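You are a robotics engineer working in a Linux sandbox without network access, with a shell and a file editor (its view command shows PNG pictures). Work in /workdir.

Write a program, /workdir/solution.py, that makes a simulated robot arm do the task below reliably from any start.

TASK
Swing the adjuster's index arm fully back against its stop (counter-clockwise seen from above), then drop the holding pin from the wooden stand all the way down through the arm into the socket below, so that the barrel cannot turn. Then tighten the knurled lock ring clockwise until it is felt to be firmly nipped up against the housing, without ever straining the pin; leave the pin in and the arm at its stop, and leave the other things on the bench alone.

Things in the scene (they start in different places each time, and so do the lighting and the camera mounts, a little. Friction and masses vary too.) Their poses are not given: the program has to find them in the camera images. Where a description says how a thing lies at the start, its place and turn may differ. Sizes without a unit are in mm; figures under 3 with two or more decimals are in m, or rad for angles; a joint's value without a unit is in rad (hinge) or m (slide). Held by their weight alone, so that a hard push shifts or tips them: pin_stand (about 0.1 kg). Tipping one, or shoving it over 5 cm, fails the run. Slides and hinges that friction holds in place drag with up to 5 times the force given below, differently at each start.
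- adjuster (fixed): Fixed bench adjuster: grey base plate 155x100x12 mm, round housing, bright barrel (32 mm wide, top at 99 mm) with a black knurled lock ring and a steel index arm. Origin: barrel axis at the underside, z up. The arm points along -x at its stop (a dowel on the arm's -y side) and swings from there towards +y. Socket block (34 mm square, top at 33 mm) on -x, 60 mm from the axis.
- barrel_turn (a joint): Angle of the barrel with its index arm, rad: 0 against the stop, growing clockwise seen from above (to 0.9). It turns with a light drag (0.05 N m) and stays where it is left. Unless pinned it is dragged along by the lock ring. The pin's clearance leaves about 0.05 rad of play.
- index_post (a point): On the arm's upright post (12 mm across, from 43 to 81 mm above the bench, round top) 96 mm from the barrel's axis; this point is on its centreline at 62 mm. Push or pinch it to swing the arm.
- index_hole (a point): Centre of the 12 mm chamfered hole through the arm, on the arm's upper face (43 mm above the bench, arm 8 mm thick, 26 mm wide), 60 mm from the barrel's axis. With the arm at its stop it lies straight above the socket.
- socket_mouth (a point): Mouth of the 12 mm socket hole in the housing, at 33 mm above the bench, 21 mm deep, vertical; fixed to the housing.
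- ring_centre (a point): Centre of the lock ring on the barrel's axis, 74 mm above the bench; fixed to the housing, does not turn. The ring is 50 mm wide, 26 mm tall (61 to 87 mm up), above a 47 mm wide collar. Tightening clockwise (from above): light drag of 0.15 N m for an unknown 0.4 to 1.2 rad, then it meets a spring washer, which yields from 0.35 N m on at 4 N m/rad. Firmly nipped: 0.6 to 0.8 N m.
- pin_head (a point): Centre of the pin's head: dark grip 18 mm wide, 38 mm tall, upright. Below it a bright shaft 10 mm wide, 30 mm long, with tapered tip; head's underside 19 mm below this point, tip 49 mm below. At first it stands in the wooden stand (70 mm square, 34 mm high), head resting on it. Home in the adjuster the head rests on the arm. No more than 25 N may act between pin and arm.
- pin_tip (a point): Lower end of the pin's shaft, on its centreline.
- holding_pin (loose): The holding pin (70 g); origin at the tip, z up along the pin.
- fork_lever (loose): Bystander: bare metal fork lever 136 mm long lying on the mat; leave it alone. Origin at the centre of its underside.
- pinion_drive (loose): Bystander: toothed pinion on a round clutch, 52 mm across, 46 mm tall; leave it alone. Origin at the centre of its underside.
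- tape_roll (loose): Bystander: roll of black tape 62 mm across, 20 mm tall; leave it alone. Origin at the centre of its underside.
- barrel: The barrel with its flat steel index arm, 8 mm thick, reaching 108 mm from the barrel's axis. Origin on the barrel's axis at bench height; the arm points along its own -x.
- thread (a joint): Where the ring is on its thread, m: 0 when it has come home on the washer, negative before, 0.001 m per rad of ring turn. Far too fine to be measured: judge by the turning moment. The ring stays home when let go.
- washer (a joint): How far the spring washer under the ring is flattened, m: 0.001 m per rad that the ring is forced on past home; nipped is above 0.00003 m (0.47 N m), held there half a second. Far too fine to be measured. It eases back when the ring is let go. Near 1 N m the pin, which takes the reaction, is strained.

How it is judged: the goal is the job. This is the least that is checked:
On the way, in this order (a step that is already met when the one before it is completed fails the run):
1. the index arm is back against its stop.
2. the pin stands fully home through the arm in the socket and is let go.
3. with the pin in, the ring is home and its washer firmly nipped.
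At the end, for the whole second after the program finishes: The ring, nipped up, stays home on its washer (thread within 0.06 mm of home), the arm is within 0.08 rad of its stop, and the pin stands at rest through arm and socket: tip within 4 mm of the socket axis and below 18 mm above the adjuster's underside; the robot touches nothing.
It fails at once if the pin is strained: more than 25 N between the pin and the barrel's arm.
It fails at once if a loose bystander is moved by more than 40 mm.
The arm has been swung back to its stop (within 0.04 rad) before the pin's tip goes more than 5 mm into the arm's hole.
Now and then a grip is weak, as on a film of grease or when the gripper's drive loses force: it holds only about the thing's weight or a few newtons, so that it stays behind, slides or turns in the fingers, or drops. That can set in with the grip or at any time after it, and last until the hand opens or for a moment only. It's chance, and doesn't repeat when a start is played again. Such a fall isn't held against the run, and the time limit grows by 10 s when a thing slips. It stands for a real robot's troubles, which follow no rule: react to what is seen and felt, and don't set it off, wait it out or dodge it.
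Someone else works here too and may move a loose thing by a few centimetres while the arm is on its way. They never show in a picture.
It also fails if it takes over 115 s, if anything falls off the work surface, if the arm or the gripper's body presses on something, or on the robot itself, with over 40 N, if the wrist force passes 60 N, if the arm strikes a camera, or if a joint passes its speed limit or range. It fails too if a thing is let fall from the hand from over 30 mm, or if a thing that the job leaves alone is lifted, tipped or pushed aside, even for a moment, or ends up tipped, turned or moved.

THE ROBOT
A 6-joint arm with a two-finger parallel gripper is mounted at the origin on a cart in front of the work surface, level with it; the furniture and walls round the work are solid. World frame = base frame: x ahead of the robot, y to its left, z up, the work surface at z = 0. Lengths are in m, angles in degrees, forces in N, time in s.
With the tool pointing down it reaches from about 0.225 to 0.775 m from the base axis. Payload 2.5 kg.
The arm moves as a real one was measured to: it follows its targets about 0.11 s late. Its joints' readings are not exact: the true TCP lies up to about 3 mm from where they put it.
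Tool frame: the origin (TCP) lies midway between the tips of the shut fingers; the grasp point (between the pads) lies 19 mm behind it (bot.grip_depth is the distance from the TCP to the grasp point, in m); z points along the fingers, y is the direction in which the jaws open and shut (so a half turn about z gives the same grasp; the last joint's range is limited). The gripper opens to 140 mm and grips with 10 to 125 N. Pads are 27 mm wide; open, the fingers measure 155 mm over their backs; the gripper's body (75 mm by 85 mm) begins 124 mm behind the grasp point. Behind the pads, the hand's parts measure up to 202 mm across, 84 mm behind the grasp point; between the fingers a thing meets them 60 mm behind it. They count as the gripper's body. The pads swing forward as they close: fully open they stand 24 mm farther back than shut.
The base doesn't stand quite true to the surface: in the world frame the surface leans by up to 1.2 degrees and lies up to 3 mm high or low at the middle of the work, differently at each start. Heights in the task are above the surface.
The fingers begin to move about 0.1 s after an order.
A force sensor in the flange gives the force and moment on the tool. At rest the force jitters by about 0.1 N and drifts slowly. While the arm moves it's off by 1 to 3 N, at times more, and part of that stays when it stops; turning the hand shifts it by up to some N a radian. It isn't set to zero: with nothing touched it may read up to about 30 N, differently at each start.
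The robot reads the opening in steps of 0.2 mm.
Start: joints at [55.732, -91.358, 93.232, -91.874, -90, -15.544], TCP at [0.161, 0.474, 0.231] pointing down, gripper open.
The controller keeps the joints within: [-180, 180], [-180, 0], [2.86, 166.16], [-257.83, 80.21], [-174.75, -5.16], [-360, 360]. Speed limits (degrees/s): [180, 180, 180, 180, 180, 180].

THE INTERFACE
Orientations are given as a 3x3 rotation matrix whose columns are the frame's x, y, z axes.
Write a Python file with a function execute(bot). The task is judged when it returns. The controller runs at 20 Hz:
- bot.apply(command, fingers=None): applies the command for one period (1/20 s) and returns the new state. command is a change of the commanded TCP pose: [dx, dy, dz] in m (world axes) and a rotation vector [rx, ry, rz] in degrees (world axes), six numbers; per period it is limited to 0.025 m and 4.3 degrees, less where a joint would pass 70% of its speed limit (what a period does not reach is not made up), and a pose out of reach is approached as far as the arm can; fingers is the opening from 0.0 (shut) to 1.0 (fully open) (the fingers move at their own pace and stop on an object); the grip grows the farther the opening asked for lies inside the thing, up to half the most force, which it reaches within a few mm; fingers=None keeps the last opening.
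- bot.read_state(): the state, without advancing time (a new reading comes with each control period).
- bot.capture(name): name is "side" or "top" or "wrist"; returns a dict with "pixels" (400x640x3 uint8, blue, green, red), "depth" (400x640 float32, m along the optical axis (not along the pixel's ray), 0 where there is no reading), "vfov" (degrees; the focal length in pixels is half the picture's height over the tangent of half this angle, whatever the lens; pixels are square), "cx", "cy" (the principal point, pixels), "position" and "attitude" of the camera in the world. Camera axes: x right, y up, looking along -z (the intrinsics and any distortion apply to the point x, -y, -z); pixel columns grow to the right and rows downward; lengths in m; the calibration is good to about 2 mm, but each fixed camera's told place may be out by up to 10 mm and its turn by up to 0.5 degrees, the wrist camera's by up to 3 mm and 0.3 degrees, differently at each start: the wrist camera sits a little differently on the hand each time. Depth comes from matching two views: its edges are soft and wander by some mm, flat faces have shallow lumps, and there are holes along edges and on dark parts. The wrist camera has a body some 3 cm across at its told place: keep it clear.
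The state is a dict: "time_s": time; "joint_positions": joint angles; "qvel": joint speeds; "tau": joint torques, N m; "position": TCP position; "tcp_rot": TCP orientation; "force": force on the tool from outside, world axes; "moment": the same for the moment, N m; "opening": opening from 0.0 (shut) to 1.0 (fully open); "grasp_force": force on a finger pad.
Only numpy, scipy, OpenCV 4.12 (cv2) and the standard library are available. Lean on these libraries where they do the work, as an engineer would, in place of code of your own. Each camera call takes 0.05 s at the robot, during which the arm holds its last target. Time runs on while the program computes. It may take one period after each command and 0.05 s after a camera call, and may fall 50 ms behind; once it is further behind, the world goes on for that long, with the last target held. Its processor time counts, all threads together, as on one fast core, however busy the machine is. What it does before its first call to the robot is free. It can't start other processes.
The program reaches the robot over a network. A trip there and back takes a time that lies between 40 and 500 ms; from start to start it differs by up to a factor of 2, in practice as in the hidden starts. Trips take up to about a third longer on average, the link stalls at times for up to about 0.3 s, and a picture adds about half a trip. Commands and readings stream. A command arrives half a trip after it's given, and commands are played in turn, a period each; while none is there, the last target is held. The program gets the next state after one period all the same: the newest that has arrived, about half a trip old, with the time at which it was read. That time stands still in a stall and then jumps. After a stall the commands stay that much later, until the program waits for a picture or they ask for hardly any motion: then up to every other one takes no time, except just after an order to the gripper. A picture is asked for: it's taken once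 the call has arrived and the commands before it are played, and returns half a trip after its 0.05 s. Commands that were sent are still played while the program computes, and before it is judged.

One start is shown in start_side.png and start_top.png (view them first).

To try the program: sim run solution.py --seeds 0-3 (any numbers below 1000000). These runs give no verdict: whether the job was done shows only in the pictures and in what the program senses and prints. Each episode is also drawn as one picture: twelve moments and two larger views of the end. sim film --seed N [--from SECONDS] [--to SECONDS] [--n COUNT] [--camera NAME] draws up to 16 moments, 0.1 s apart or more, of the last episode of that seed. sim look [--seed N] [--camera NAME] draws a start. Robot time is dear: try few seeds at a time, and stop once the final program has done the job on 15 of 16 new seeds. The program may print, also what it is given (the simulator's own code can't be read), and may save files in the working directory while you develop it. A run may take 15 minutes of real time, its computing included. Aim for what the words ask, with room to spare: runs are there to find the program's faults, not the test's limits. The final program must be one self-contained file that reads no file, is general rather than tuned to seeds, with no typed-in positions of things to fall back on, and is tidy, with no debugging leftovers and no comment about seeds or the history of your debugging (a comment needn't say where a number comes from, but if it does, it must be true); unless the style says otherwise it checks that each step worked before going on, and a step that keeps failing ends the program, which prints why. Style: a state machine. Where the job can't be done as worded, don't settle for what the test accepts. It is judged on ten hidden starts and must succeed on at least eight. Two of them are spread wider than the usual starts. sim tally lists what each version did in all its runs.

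View /workdir/start_side.png

View /workdir/start_top.png

```bash
cd /workdir; ls -la; sim --help; sim run --help; sim look --help; sim film --help; nproc; python3 -V
```

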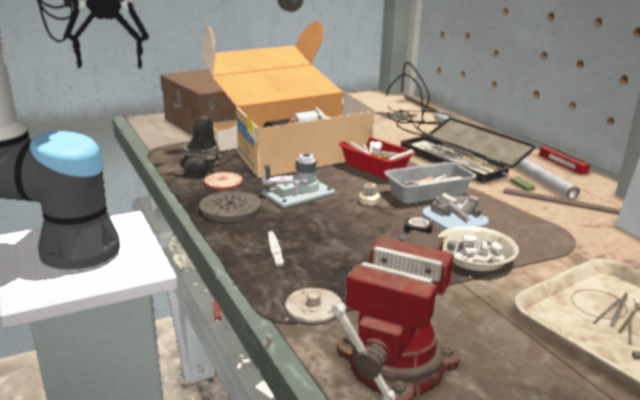

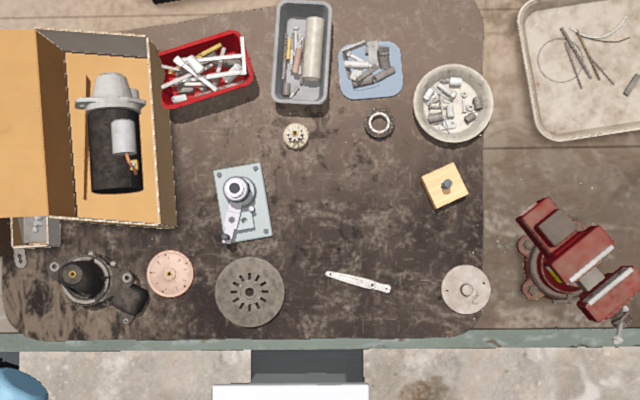

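```text
total 688
drwxr-xr-x  3 agent agent   4096 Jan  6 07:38 .
drwxr-xr-x 23 root  root    4096 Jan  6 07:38 ..
drwxr-xr-x  2 agent agent   4096 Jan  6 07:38 pics
-rw-r--r--  1 agent agent 323439 Jan  1  1970 start_side.png
-rw-r--r--  1 agent agent 368355 Jan  1  1970 start_top.png
usage: sim [-h] {run,look,film,tally} ...

positional arguments:
  {run,look,film,tally}

options:
  -h, --help            show this help message and exit
usage: sim run [-h] [--seeds SEEDS] [--film] program

positional arguments:
  program

options:
  -h, --help     show this help message and exit
  --seeds SEEDS
  --film
usage: sim look [-h] [--seed SEED] [--camera CAMERA]

options:
  -h, --help       show this help message and exit
  --seed SEED
  --camera CAMERA
usage: sim film [-h] [--seed SEED] [--from START] [--to STOP] [--n N]
                [--camera CAMERA]

options:
  -h, --help       show this help message and exit
  --seed SEED
  --from START
  --to STOP
  --n N
  --camera CAMERA
4
Python 3.13.15
```

```bash
cd /workdir; for s in 0 1 2 3 4 5; do sim look --seed $s --camera top; done; sim look --seed 0 --camera wrist; ls pics; python3 -c "import cv2,scipy,numpy;print(cv2.__version__,scipy.__version__,numpy.__version__)"; python3 -c "import matplotlib"
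```

```text
picture: /workdir/pics/look_1.png
picture: /workdir/pics/look_2.png
picture: /workdir/pics/look_3.png
picture: /workdir/pics/look_4.png
picture: /workdir/pics/look_5.png
picture: /workdir/pics/look_6.png
picture: /workdir/pics/look_7.png
look_1.png
look_2.png
look_3.png
look_4.png
look_5.png
look_6.png
look_7.png
4.12.0 1.16.1 2.3.5
Traceback (most recent call last):
  File "<string>", line 1, in <module>
    import matplotlib
ModuleNotFoundError: No module named 'matplotlib'
```

```bash
cd /workdir; python3 -c "
import cv2,numpy as np
I=[cv2.imread(f'pics/look_{i}.png') for i in range(1,8)]
print([i.shape for i in I])
cv2.imwrite('m.png',np.vstack([np.hstack(I[0:2]),np.hstack(I[2:4]),np.hstack(I[4:6])]))"
```

View /workdir/m.png

View /workdir/pics/look_7.png

```text
[(400, 640, 3), (400, 640, 3), (400, 640, 3), (400, 640, 3), (400, 640, 3), (400, 640, 3), (400, 640, 3)]
```

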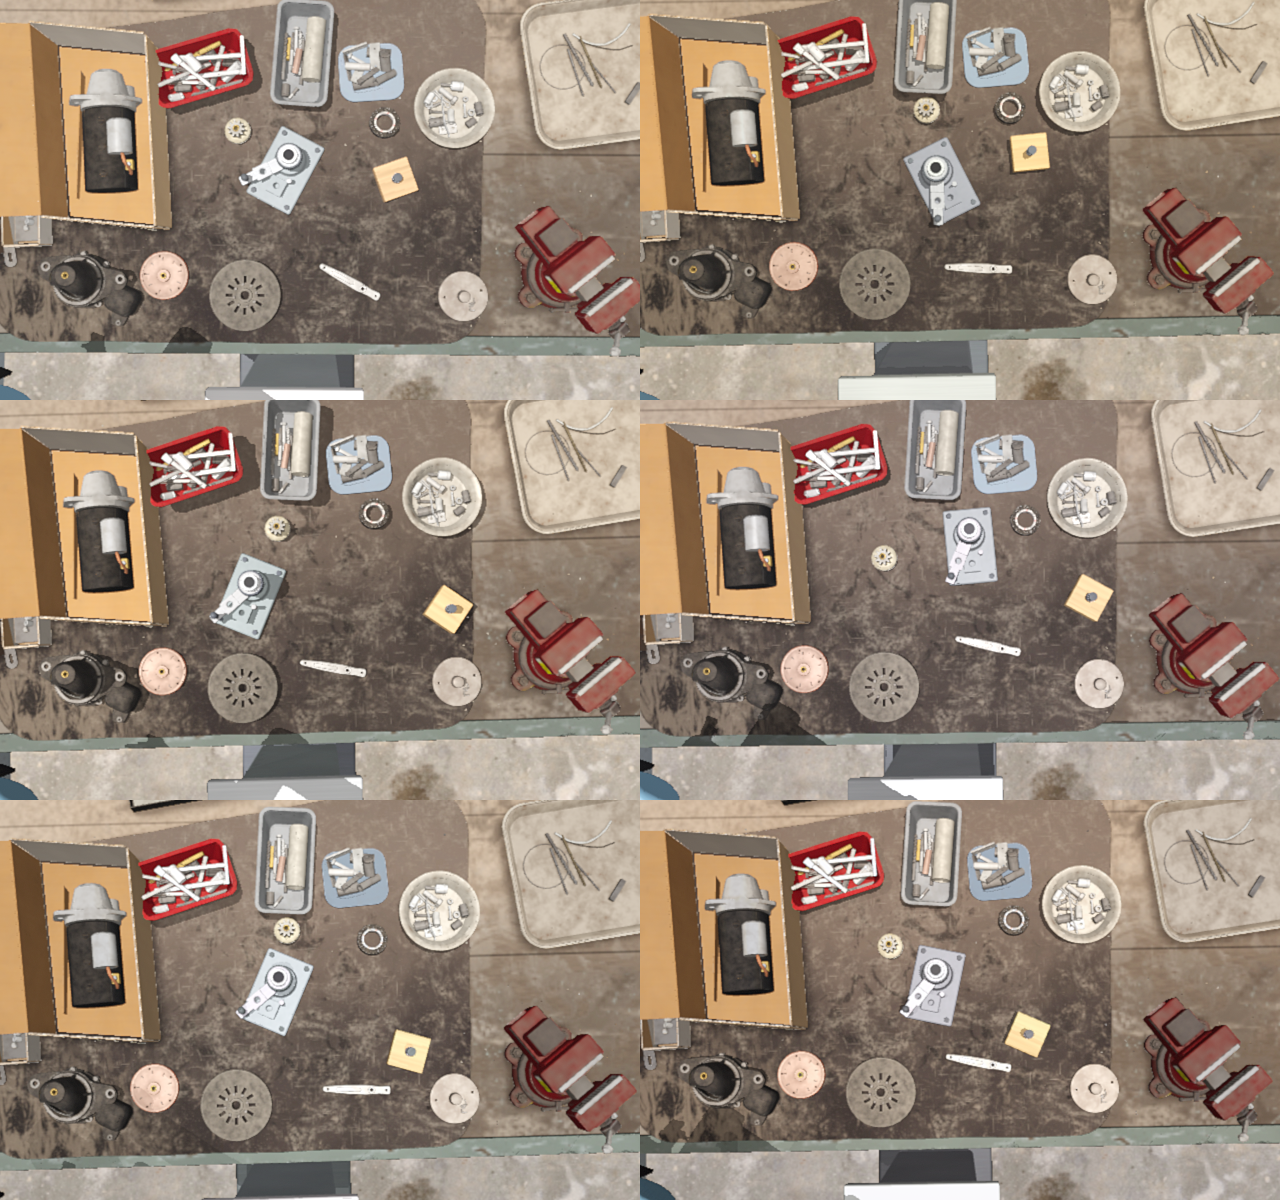

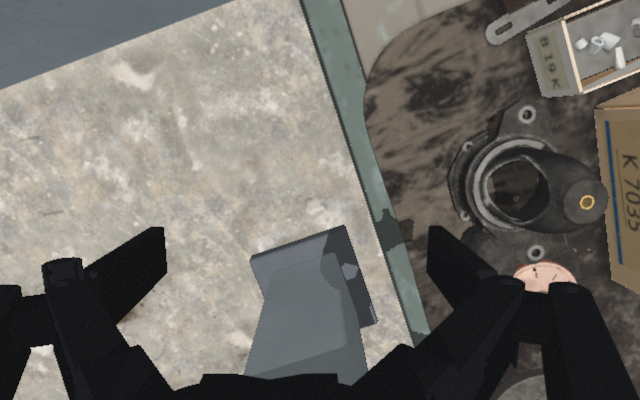

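```bash
cd /workdir; mkdir -p d; cat > probe.py <<'E'
import numpy as np, pickle, time
def execute(bot):
    s=bot.read_state(); print(s, bot.grip_depth, [a for a in dir(bot) if a[0]!='_'])
    D={}
    for n in ('top','side','wrist'):
        D[n]=c=bot.capture(n); print(n,{k:v for k,v in c.items() if k not in('pixels','depth')}, bot.read_state()['time_s'])
    D['s']=s
    R=np.array(s['tcp_rot']);print(R.T@(np.array(c['position'])-s['position']),R.T@np.array(c['attitude']))
    pickle.dump(D,open(f'd/p0_{time.time():.0f}.pk','wb'))
E
sim run probe.py --seeds 0; ls d pics
```

```text
seed 0: ran (2.23 s)
  peaks (forces smoothed over 0.04 s; joint_speed as a share of its limit): {'wrist_N': 0.02, 'joint_speed': 0.0}
  printed:
    {'time_s': 0.0, 'joint_positions': array([ 55.73137555, -91.35812043,  93.23237997, -91.87378245,
           -90.00021046, -15.5454909 ]), 'qvel': array([ 0.02669264, -0.01306912, -0.05179299, -0.00617153, -0.04911419,
           -0.00220678]), 'tau': array([ 2.22378900e-02, -2.28624367e+01, -2.36726548e+01, -2.66080788e+00,
           -1.69463460e-02,  1.58289965e-02]), 'position': array([0.16050314, 0.47354311, 0.23119296]), 'tcp_rot': array([[ 3.20995407e-01,  9.47080751e-01, -1.65303674e-06],
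           [ 9.47080751e-01, -3.20995407e-01, -8.94960438e-06],
           [-9.00661524e-06,  1.30722262e-06, -1.00000000e+00]]), 'force': array([  5.10052412,   9.27740401, -15.50610979]), 'moment': array([ 0.2302464 , -0.29817949, -0.10201616]), 'grasp_force': 0.0, 'opening': 0.9995571428571428} 0.0188 ['PlanningError', 'apply', 'capture', 'grip_depth', 'read_state']
    top {'vfov': 32.880830880248354, 'cx': 321.1229498482393, 'cy': 205.22211755567224, 'position': array([ 0.44593584, -0.08554938,  1.39030988]), 'attitude': array([[-1.59631633e-04,  9.98292668e-01, -5.84099667e-02],
           [-9.99951046e-01, -7.37229249e-04, -9.86726698e-03],
           [-9.89348182e-03,  5.84055321e-02,  9.98243915e-01]])} 0.2083
    side {'vfov': 36.38890764184902, 'cx': 325.84981399254826, 'cy': 203.0656818532605, 'position': array([-0.07076286, -1.16927689,  0.5714426 ]), 'attitude': array([[ 0.87474044,  0.2083877 , -0.43749713],
           [-0.48360235,  0.3177321 , -0.81558266],
           [-0.03095051,  0.92499777,  0.3787099 ]])} 0.525
    wrist {'vfov': 54.54751368226199, 'cx': 317.84698587059677, 'cy': 200.06306994672335, 'position': array([0.19270514, 0.531141  , 0.45498726]), 'attitude': array([[ 9.47359297e-01,  3.13812224e-01,  6.35000029e-02],
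           [-3.20171291e-01,  9.29057698e-01,  1.85316320e-01],
           [-8.40639767e-04, -1.95892017e-01,  9.80625112e-01]])} 0.8333
    [ 0.06488453  0.01200953 -0.22379487] [[ 8.69923434e-04  9.80626709e-01  1.95883897e-01]
     [ 9.99999267e-01 -1.01799262e-03  6.55224650e-04]
     [ 8.41939154e-04  1.95883183e-01 -9.80626876e-01]]
1 run
d:
p0_1799221182.pk

pics:
look_1.png
look_2.png
look_3.png
look_4.png
look_5.png
look_6.png
look_7.png
```

```bash
cd /workdir; cat > u.py <<'E'
import numpy as np, cv2, pickle, glob
def cloud(c):
    d=c['depth'];h,w=d.shape;f=h/2/np.tan(np.radians(c['vfov'])/2)
    v,u=np.mgrid[:h,:w]
    P=np.stack([(u-c['cx'])/f*d,-(v-c['cy'])/f*d,-d],-1)
    return P@np.array(c['attitude']).T+c['position']
def hm(c,lo=-.01,hi=.11):
    z=cloud(c)[...,2]
    im=cv2.applyColorMap(np.clip((z-lo)/(hi-lo)*255,0,255).astype('u1'),cv2.COLORMAP_TURBO);im[c['depth']==0]=0
    return im
E
python3 -c "
from u import *
D=pickle.load(open(glob.glob('d/p0*')[0],'rb'))
c=D['top'];a=hm(c)
z=lambda i:cv2.resize(i[100:250,200:440],None,fx=8/3,fy=8/3,interpolation=cv2.INTER_NEAREST)
cv2.imwrite('m.png',np.vstack([np.hstack([c['pixels'],a]),np.hstack([z(c['pixels']),z(a)]),np.hstack([hm(D['side']),hm(D['wrist'],-.01,.35)])]))
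P=cloud(c);print(P[155,289],P[178,397],P[230,330],P[60,320],P[330,320])"
```

View /workdir/m.png

```text
[ 0.61780469 -0.01128552  0.10060965] [ 0.57685276 -0.22127757  0.06501429] [ 0.47651819 -0.09001888 -0.00604636] [ 0.81670968 -0.07007336  0.04816048] [ 0.27436052 -0.069593    0.00951714]
```

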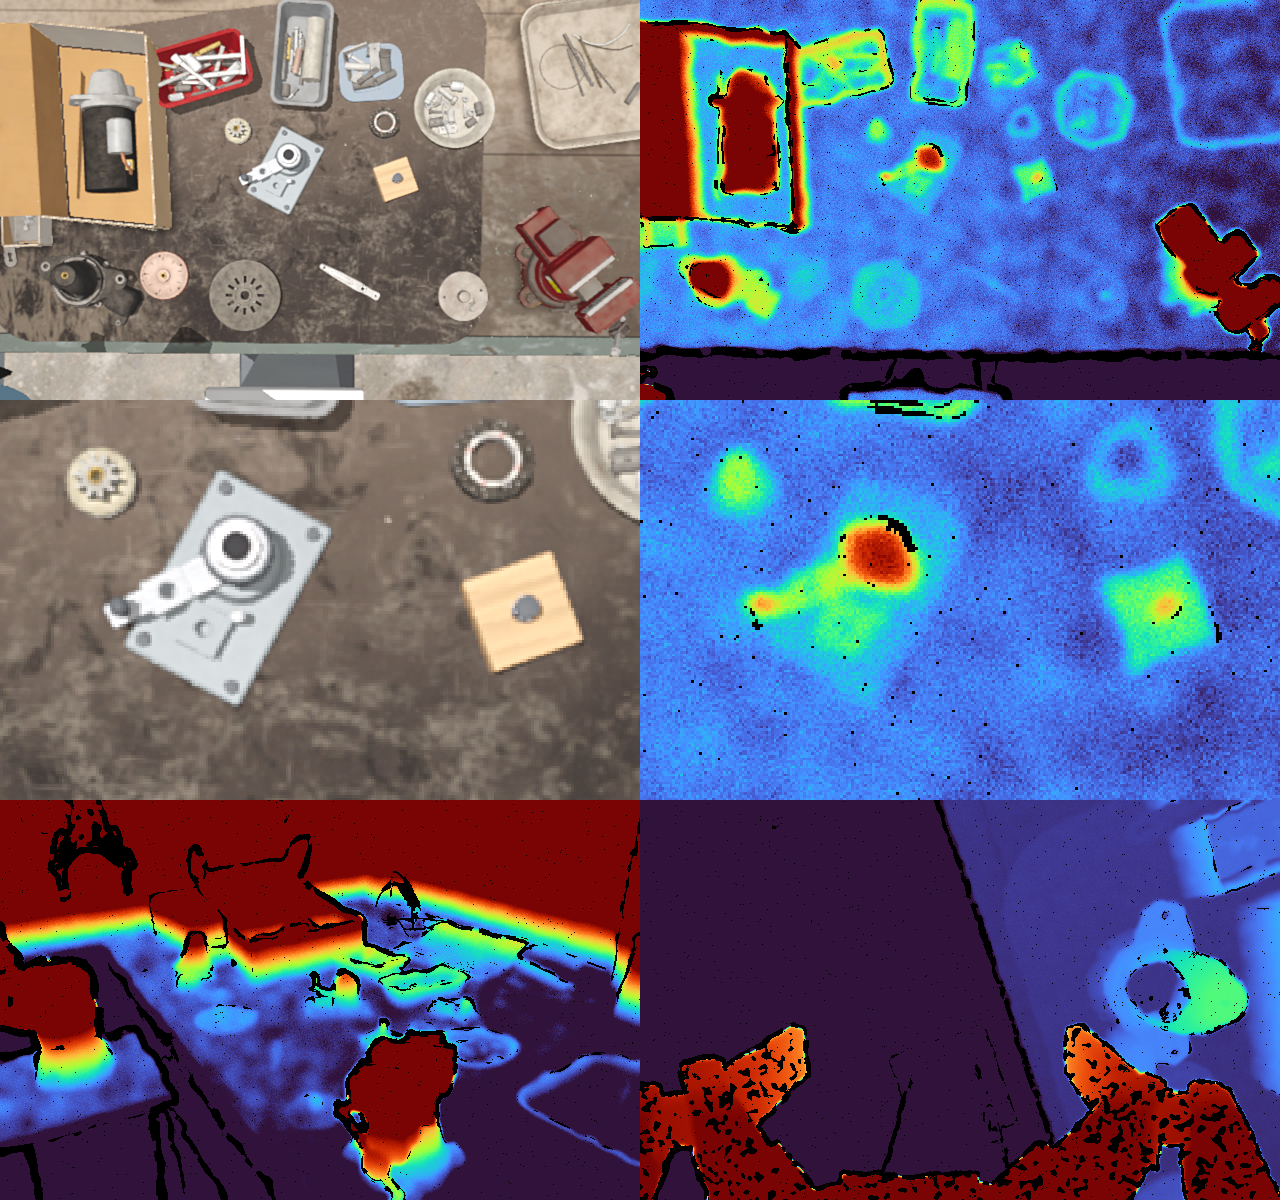

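```bash
cd /workdir; cat > probe.py <<'E'
import numpy as np, pickle, time, cv2
from scipy.spatial.transform import Rotation as Rot
from scipy import ndimage as ndi
def cloud(c):
    d=c['depth'];h,w=d.shape;f=h/2/np.tan(np.radians(c['vfov'])/2)
    v,u=np.mgrid[:h,:w]
    P=np.stack([(u-c['cx'])/f*d,-(v-c['cy'])/f*d,-d],-1)
    return P@np.array(c['attitude']).T+c['position']
def down(a): return np.array([[np.cos(a),np.sin(a),0],[np.sin(a),-np.cos(a),0],[0,0,-1]])
def execute(bot):
    s=bot.read_state(); C=[s['position'].copy(),s['tcp_rot'].copy()]; L=[]
    def move(p,R,f=None):
        dp=np.array(p)-C[0];dr=Rot.from_matrix(R@C[1].T).as_rotvec(degrees=True)
        n=int(max(np.linalg.norm(dp)/.012,np.linalg.norm(dr)/3,8))+1
        w=np.diff((1-np.cos(np.linspace(0,np.pi,n+1)))/2)
        n=0
        for k in w: L.append(bot.apply(np.r_[dp*k,dr*k*1],f))
        C[:]=np.array(p),R
        for i in range(14): L.append(bot.apply(np.zeros(6),f))
    D={'top':bot.capture('top'),'side':bot.capture('side'),'w':[]}
    P=cloud(D['top']);z=P[...,2]
    m=(P[...,0]>.4)&(P[...,0]<.7)&(P[...,1]>-.15)&(P[...,1]<.15)&(D['top']['depth']>0)&(z>.075)
    b=np.median(P[m],0)
    hsv=cv2.cvtColor(D['top']['pixels'],cv2.COLOR_BGR2HSV)
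    m=(P[...,0]>.3)&(P[...,0]<.7)&(P[...,1]>-.42)&(P[...,1]<0)&(z>.02)&(hsv[...,1]>70)&(hsv[...,2]>170)&(hsv[...,0]>10)&(hsv[...,0]<30)
    t=np.median(P[m],0);print(b,t)
    def shot():
        c=bot.capture('wrist');s=bot.apply(np.zeros(6));c['s']=s;D['w'].append(c);R=s['tcp_rot']
        print(round(s['time_s'],2),(s['position']-C[0]).round(5),(R.T@(c['position']-s['position'])).round(5),Rot.from_matrix(R.T@c['attitude']).as_rotvec(degrees=True).round(2),s['force'].round(1),s['moment'].round(3))
    move([b[0]-.04,b[1],.24],down(0));shot()
    move([b[0]-.04,b[1],.125],down(0));shot()
    move(C[0],down(-np.pi/2));shot()
    move(C[0],down(-np.pi*.999));shot()
    move(C[0],down(-np.pi/2))
    move([t[0],t[1],.125],down(0));shot()
    move([t[0],t[1],.1],down(0),.35);shot()
    move([t[0],t[1],.1],down(0),.0);shot()
    D['L']=L
    pickle.dump(D,open(f'd/p1_{time.time():.0f}.pk','wb'))
E
sim run probe.py --seeds 0-2; python3 -c "
from u import *
D=pickle.load(open(sorted(glob.glob('d/p1*'))[0],'rb'))
W=D['w']
cv2.imwrite('m.png',np.vstack([np.hstack([W[i]['pixels'],hm(W[i])]) for i in (0,1,3)]))
cv2.imwrite('m2.png',np.vstack([np.hstack([W[i]['pixels'],hm(W[i])]) for i in (2,4,5,6)]))"
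```

View /workdir/m.png

View /workdir/m2.png

```text
seed 0: ran (20.24 s)
  peaks (forces smoothed over 0.04 s; joint_speed as a share of its limit): {'wrist_N': 2.27, 'joint_speed': 0.58}
  printed:
    [ 0.61182592 -0.01125249  0.09409246] [ 0.54639649 -0.1883999   0.04481014]
    4.24 [0.e+00 1.e-05 0.e+00] [ 0.06488  0.01201 -0.22379] [121.42 121.3   12.05] [ 12.1   1.6 -15.5] [-0.097 -0.374 -0.105]
    5.83 [-0.  0.  0.] [ 0.06489  0.01201 -0.22379] [121.42 121.3   12.05] [ 12.7   0.6 -15.4] [-0.133 -0.382 -0.12 ]
    8.4 [0.e+00 1.e-05 0.e+00] [ 0.06488  0.01201 -0.22379] [121.42 121.3   12.05] [  5.5 -10.1 -15.9] [-0.301 -0.04  -0.073]
    10.96 [1.e-05 0.e+00 1.e-05] [ 0.06489  0.01201 -0.22378] [121.42 121.3   12.05] [ -6.6  -2.9 -15.6] [ 0.044  0.196 -0.058]
    15.75 [0. 0. 0.] [ 0.06488  0.01201 -0.22379] [121.42 121.3   12.05] [ 12.8   0.9 -15.8] [-0.112 -0.386 -0.11 ]
    17.26 [0.e+00 0.e+00 1.e-05] [ 0.06489  0.01201 -0.22378] [121.42 121.3   12.05] [ 13.7   1.4 -15.7] [-0.116 -0.414 -0.113]
    18.79 [-1.e-05  0.e+00  1.e-05] [ 0.06489  0.01201 -0.22379] [121.42 121.3   12.05] [ 13.6   1.1 -16. ] [-0.108 -0.414 -0.125]
seed 1: ran (19.87 s)
  peaks (forces smoothed over 0.04 s; joint_speed as a share of its limit): {'wrist_N': 2.23, 'joint_speed': 0.51}
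  printed:
    [ 0.55569723 -0.04151744  0.08505939] [ 0.46313982 -0.0777422   1.38067469]
    4.15 [-0.e+00  0.e+00 -1.e-05] [ 0.06488  0.01201 -0.2238 ] [121.42 121.3   12.05] [-6.5 -8.4 -4.1] [-0.025  0.099 -0.166]
    5.68 [ 0. -0. -0.] [ 0.06488  0.01201 -0.22379] [121.42 121.3   12.05] [-6.5 -9.2 -3.6] [-0.034  0.092 -0.182]
    8.21 [-1.e-05 -0.e+00 -0.e+00] [ 0.06488  0.01201 -0.22379] [121.42 121.3   12.05] [-9.   0.2 -3.8] [ 0.056  0.034 -0.142]
    10.72 [-0. -0. -0.] [ 0.06488  0.01201 -0.22379] [121.42 121.3   12.05] [ 0.8  2.  -4.3] [-0.002 -0.059 -0.035]
    15.49 [ 0.e+00  1.e-05 -0.e+00] [ 0.06488  0.01202 -0.22379] [121.42 121.3   12.05] [-6.1 -8.8 -4. ] [-0.038  0.1   -0.169]
    16.98 [-0.e+00  0.e+00 -1.e-05] [ 0.06488  0.01201 -0.22379] [121.42 121.3   12.05] [-6.6 -9.  -3.9] [-0.03   0.093 -0.174]
    18.44 [ 0.e+00 -1.e-05  0.e+00] [ 0.06488  0.012   -0.22379] [121.42 121.3   12.05] [-6.7 -8.8 -3.3] [-0.03   0.097 -0.175]
seed 2: ran (20.85 s)
  peaks (forces smoothed over 0.04 s; joint_speed as a share of its limit): {'wrist_N': 2.22, 'joint_speed': 0.69}
  printed:
    [0.55359692 0.04758463 0.09722158] [ 0.46877166 -0.31577604  0.03849937]
    4.18 [0. 0. 0.] [ 0.06489  0.01201 -0.22379] [121.42 121.3   12.05] [ -2.3  -5.  -12.9] [ 0.235 -0.043 -0.03 ]
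    5.83 [1.e-05 0.e+00 1.e-05] [ 0.06488  0.01201 -0.22378] [121.42 121.3   12.05] [ -2.8  -5.1 -12.7] [ 0.236 -0.038 -0.041]
    8.5 [ 1.e-05 -1.e-05  1.e-05] [ 0.06488  0.01201 -0.22379] [121.42 121.3   12.05] [ -4.9  -2.2 -13.9] [ 0.008 -0.242  0.035]
    11.15 [0.e+00 1.e-05 0.e+00] [ 0.06488  0.01201 -0.22379] [121.42 121.3   12.05] [ -2.3  -0.4 -13.9] [-0.202 -0.013  0.037]
    16.07 [1.e-05 6.e-05 0.e+00] [ 0.06489  0.01201 -0.22379] [121.42 121.3   12.05] [ -2.5  -4.  -12.8] [ 0.232 -0.032 -0.032]
    17.68 [1.e-05 7.e-05 1.e-05] [ 0.06488  0.01201 -0.22379] [121.42 121.3   12.05] [ -3.1  -5.1 -13.6] [ 0.244 -0.031 -0.035]
    19.32 [ 1.e-05  6.e-05 -0.e+00] [ 0.06488  0.01201 -0.2238 ] [121.42 121.3   12.05] [ -2.7  -4.9 -13. ] [ 0.232 -0.035 -0.044]
seed 0 drawn, picture: /workdir/pics/film_4_0.png
seed 1 drawn, picture: /workdir/pics/film_4_1.png
seed 2 drawn, picture: /workdir/pics/film_4_2.png
3 run
```

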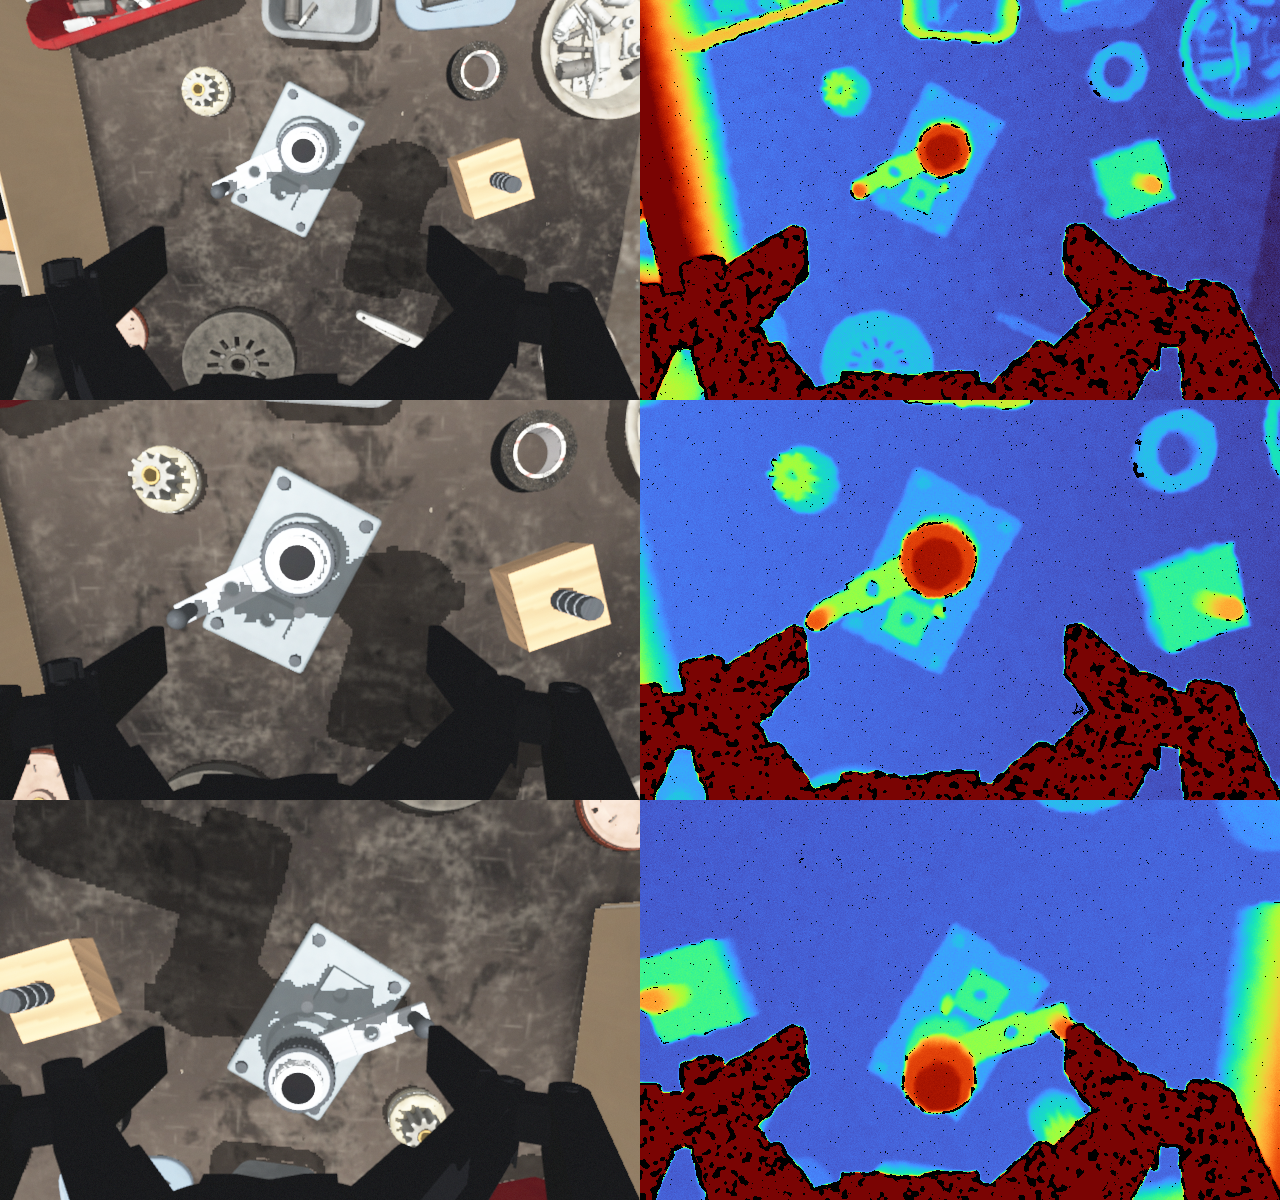

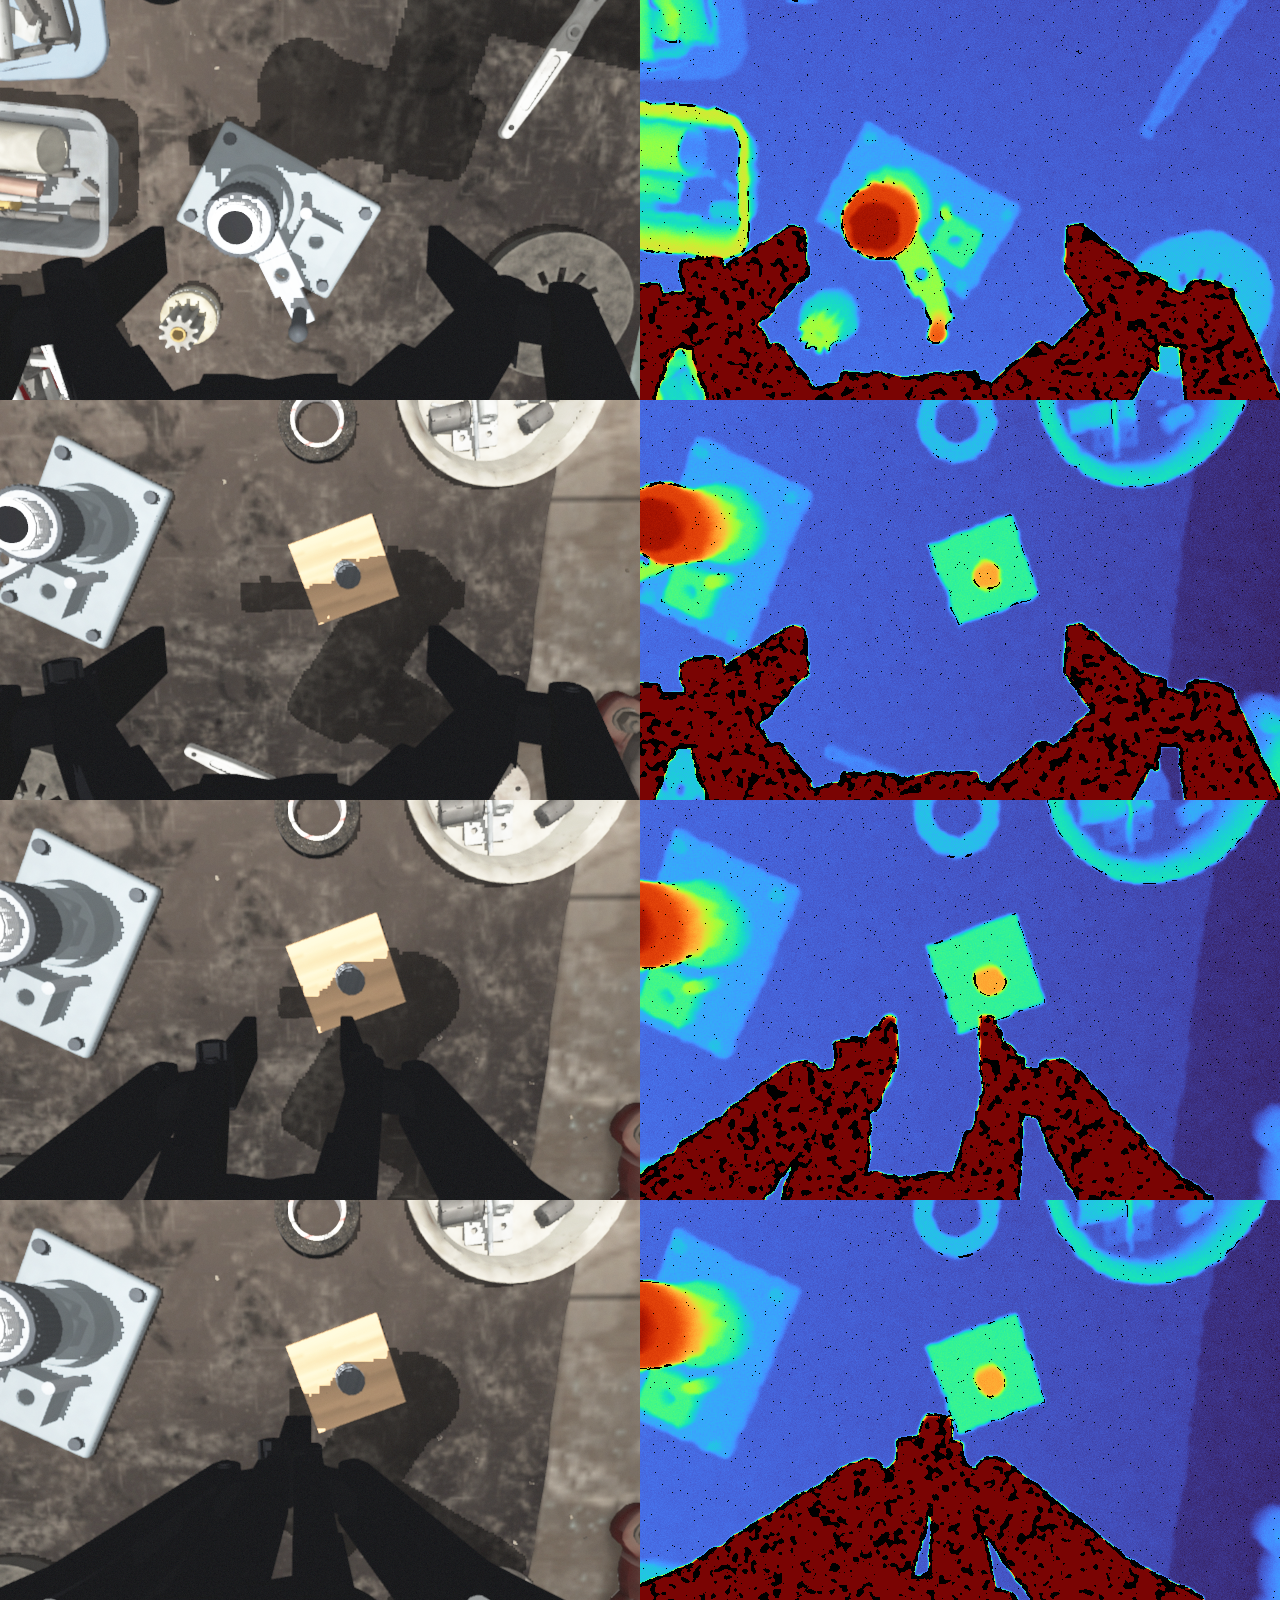

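```bash
cd /workdir; cat > a1.py <<'E'
from u import *
from scipy import ndimage as ndi
def plane(P,ok):
    Q=P[ok&(abs(P[...,2])<.02)][::7]
    A=np.c_[Q[:,:2],np.ones(len(Q))];k=np.array([0,0,np.median(Q[:,2])])
    for t in (.008,.004,.002,.0012,.0012):
        m=abs(A@k-Q[:,2])<t;k=np.linalg.lstsq(A[m],Q[m,2],rcond=None)[0]
    return k
ims=[]
for f in sorted(glob.glob('d/p1*')):
    D=pickle.load(open(f,'rb'));print(f)
    row=[]
    for i,c in enumerate(D['w'][:4]):
        P=cloud(c);ok=c['depth']>0
        near=np.linalg.norm(P[...,:2]-c['s']['position'][:2],axis=-1)<.18
        k=plane(P,ok&near);h=P[...,2]-P[...,:2]@k[:2]-k[2]
        b=np.median(P[ok&near&(abs(h-.099)<.004)],0)
        r=np.linalg.norm(P[...,:2]-b[:2],axis=-1)
        top=ok&(r<.03)&(h>.093);ring=(r<.035)&(h>.075)&(h<.11)&ok
        dark=ndi.binary_fill_holes(top)&(c['pixels'].mean(-1)<110)&(r<.014)
        print(i,np.degrees(k[:2]).round(2),'z0',round((b[:2]@k[:2]+k[2])*1e3,1),'top',(P[top].mean(0)*1e3).round(1),'h',round(np.median(h[top])*1e3,1),'dark',(P[dark&ok].mean(0)*1e3).round(1),'plate',round(1e3*np.median(h[ok&(r<.06)&(abs(h-.012)<.004)]),1),'arm',round(1e3*np.median(h[ok&(r<.1)&(abs(h-.043)<.004)]),1))
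        if i in(1,2,3):
            m=ok&(r<.16)&(h<.11);G=np.full((250,250),-1.);ij=np.round((P[m][:,:2]-b[:2]+[.14,.125])/.001).astype(int);g=((ij>=0)&(ij<250)).all(1)
            np.maximum.at(G,(249-ij[g,0],249-ij[g,1]),h[m][g])
            im=cv2.applyColorMap(np.clip(G/.1*255,0,255).astype('u1'),cv2.COLORMAP_TURBO);im[G<-.5]=0
            row.append(cv2.resize(im,None,fx=2,fy=2,interpolation=0))
    ims.append(np.hstack(row))
cv2.imwrite('m.png',np.vstack(ims))
c=pickle.load(open(sorted(glob.glob('d/p1*'))[0],'rb'))['w'][1]
z=lambda i:cv2.resize(i[80:260,160:380],None,fx=3.5,fy=3.5,interpolation=0)
cv2.imwrite('m2.png',np.hstack([z(c['pixels']),z(hm(c,.0,.1))]))
E
python3 a1.py
```

View /workdir/m.png

View /workdir/m2.png

```text
d/p1_1799221273.pk
0 [0.  0.8] z0 3.0 top [602.2  -6.6 208. ] h 100.3 dark [611.6  -9.3 103. ] plate 12.1 arm 43.0
1 [-0.03  0.79] z0 3.6 top [608.   -9.3 129.2] h 99.8 dark [611.9  -9.8 103.6] plate 12.1 arm 43.0
2 [0.32 0.57] z0 3.9 top [619.6 -15.2 219.9] h 242.8 dark [616.3 -14.3 212. ] plate 12.1 arm 43.1
3 [0.1  0.21] z0 3.7 top [615.2  -9.7 105.4] h 99.5 dark [616.4  -9.3 104.2] plate 12.1 arm 43.1
d/p1_1799221274.pk
0 [-1.   -0.08] z0 1.8 top [565.1 -45.7 100. ] h 98.6 dark [565.6 -45.8 100.8] plate 12.0 arm 42.7
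1 [-1.   -0.09] z0 1.5 top [565.9 -45.9  99.9] h 98.8 dark [566.  -45.8 100.6] plate 12.0 arm 42.8
2 [-0.8  -0.13] z0 1.7 top [572.7 -47.6 215.6] h 227.6 dark [569.5 -48.3 220.5] plate 12.0 arm 42.8
3 [-0.84 -0.32] z0 1.7 top [567.9 -50.7 100.6] h 98.7 dark [568.7 -50.6 101. ] plate 12.1 arm 42.8
```

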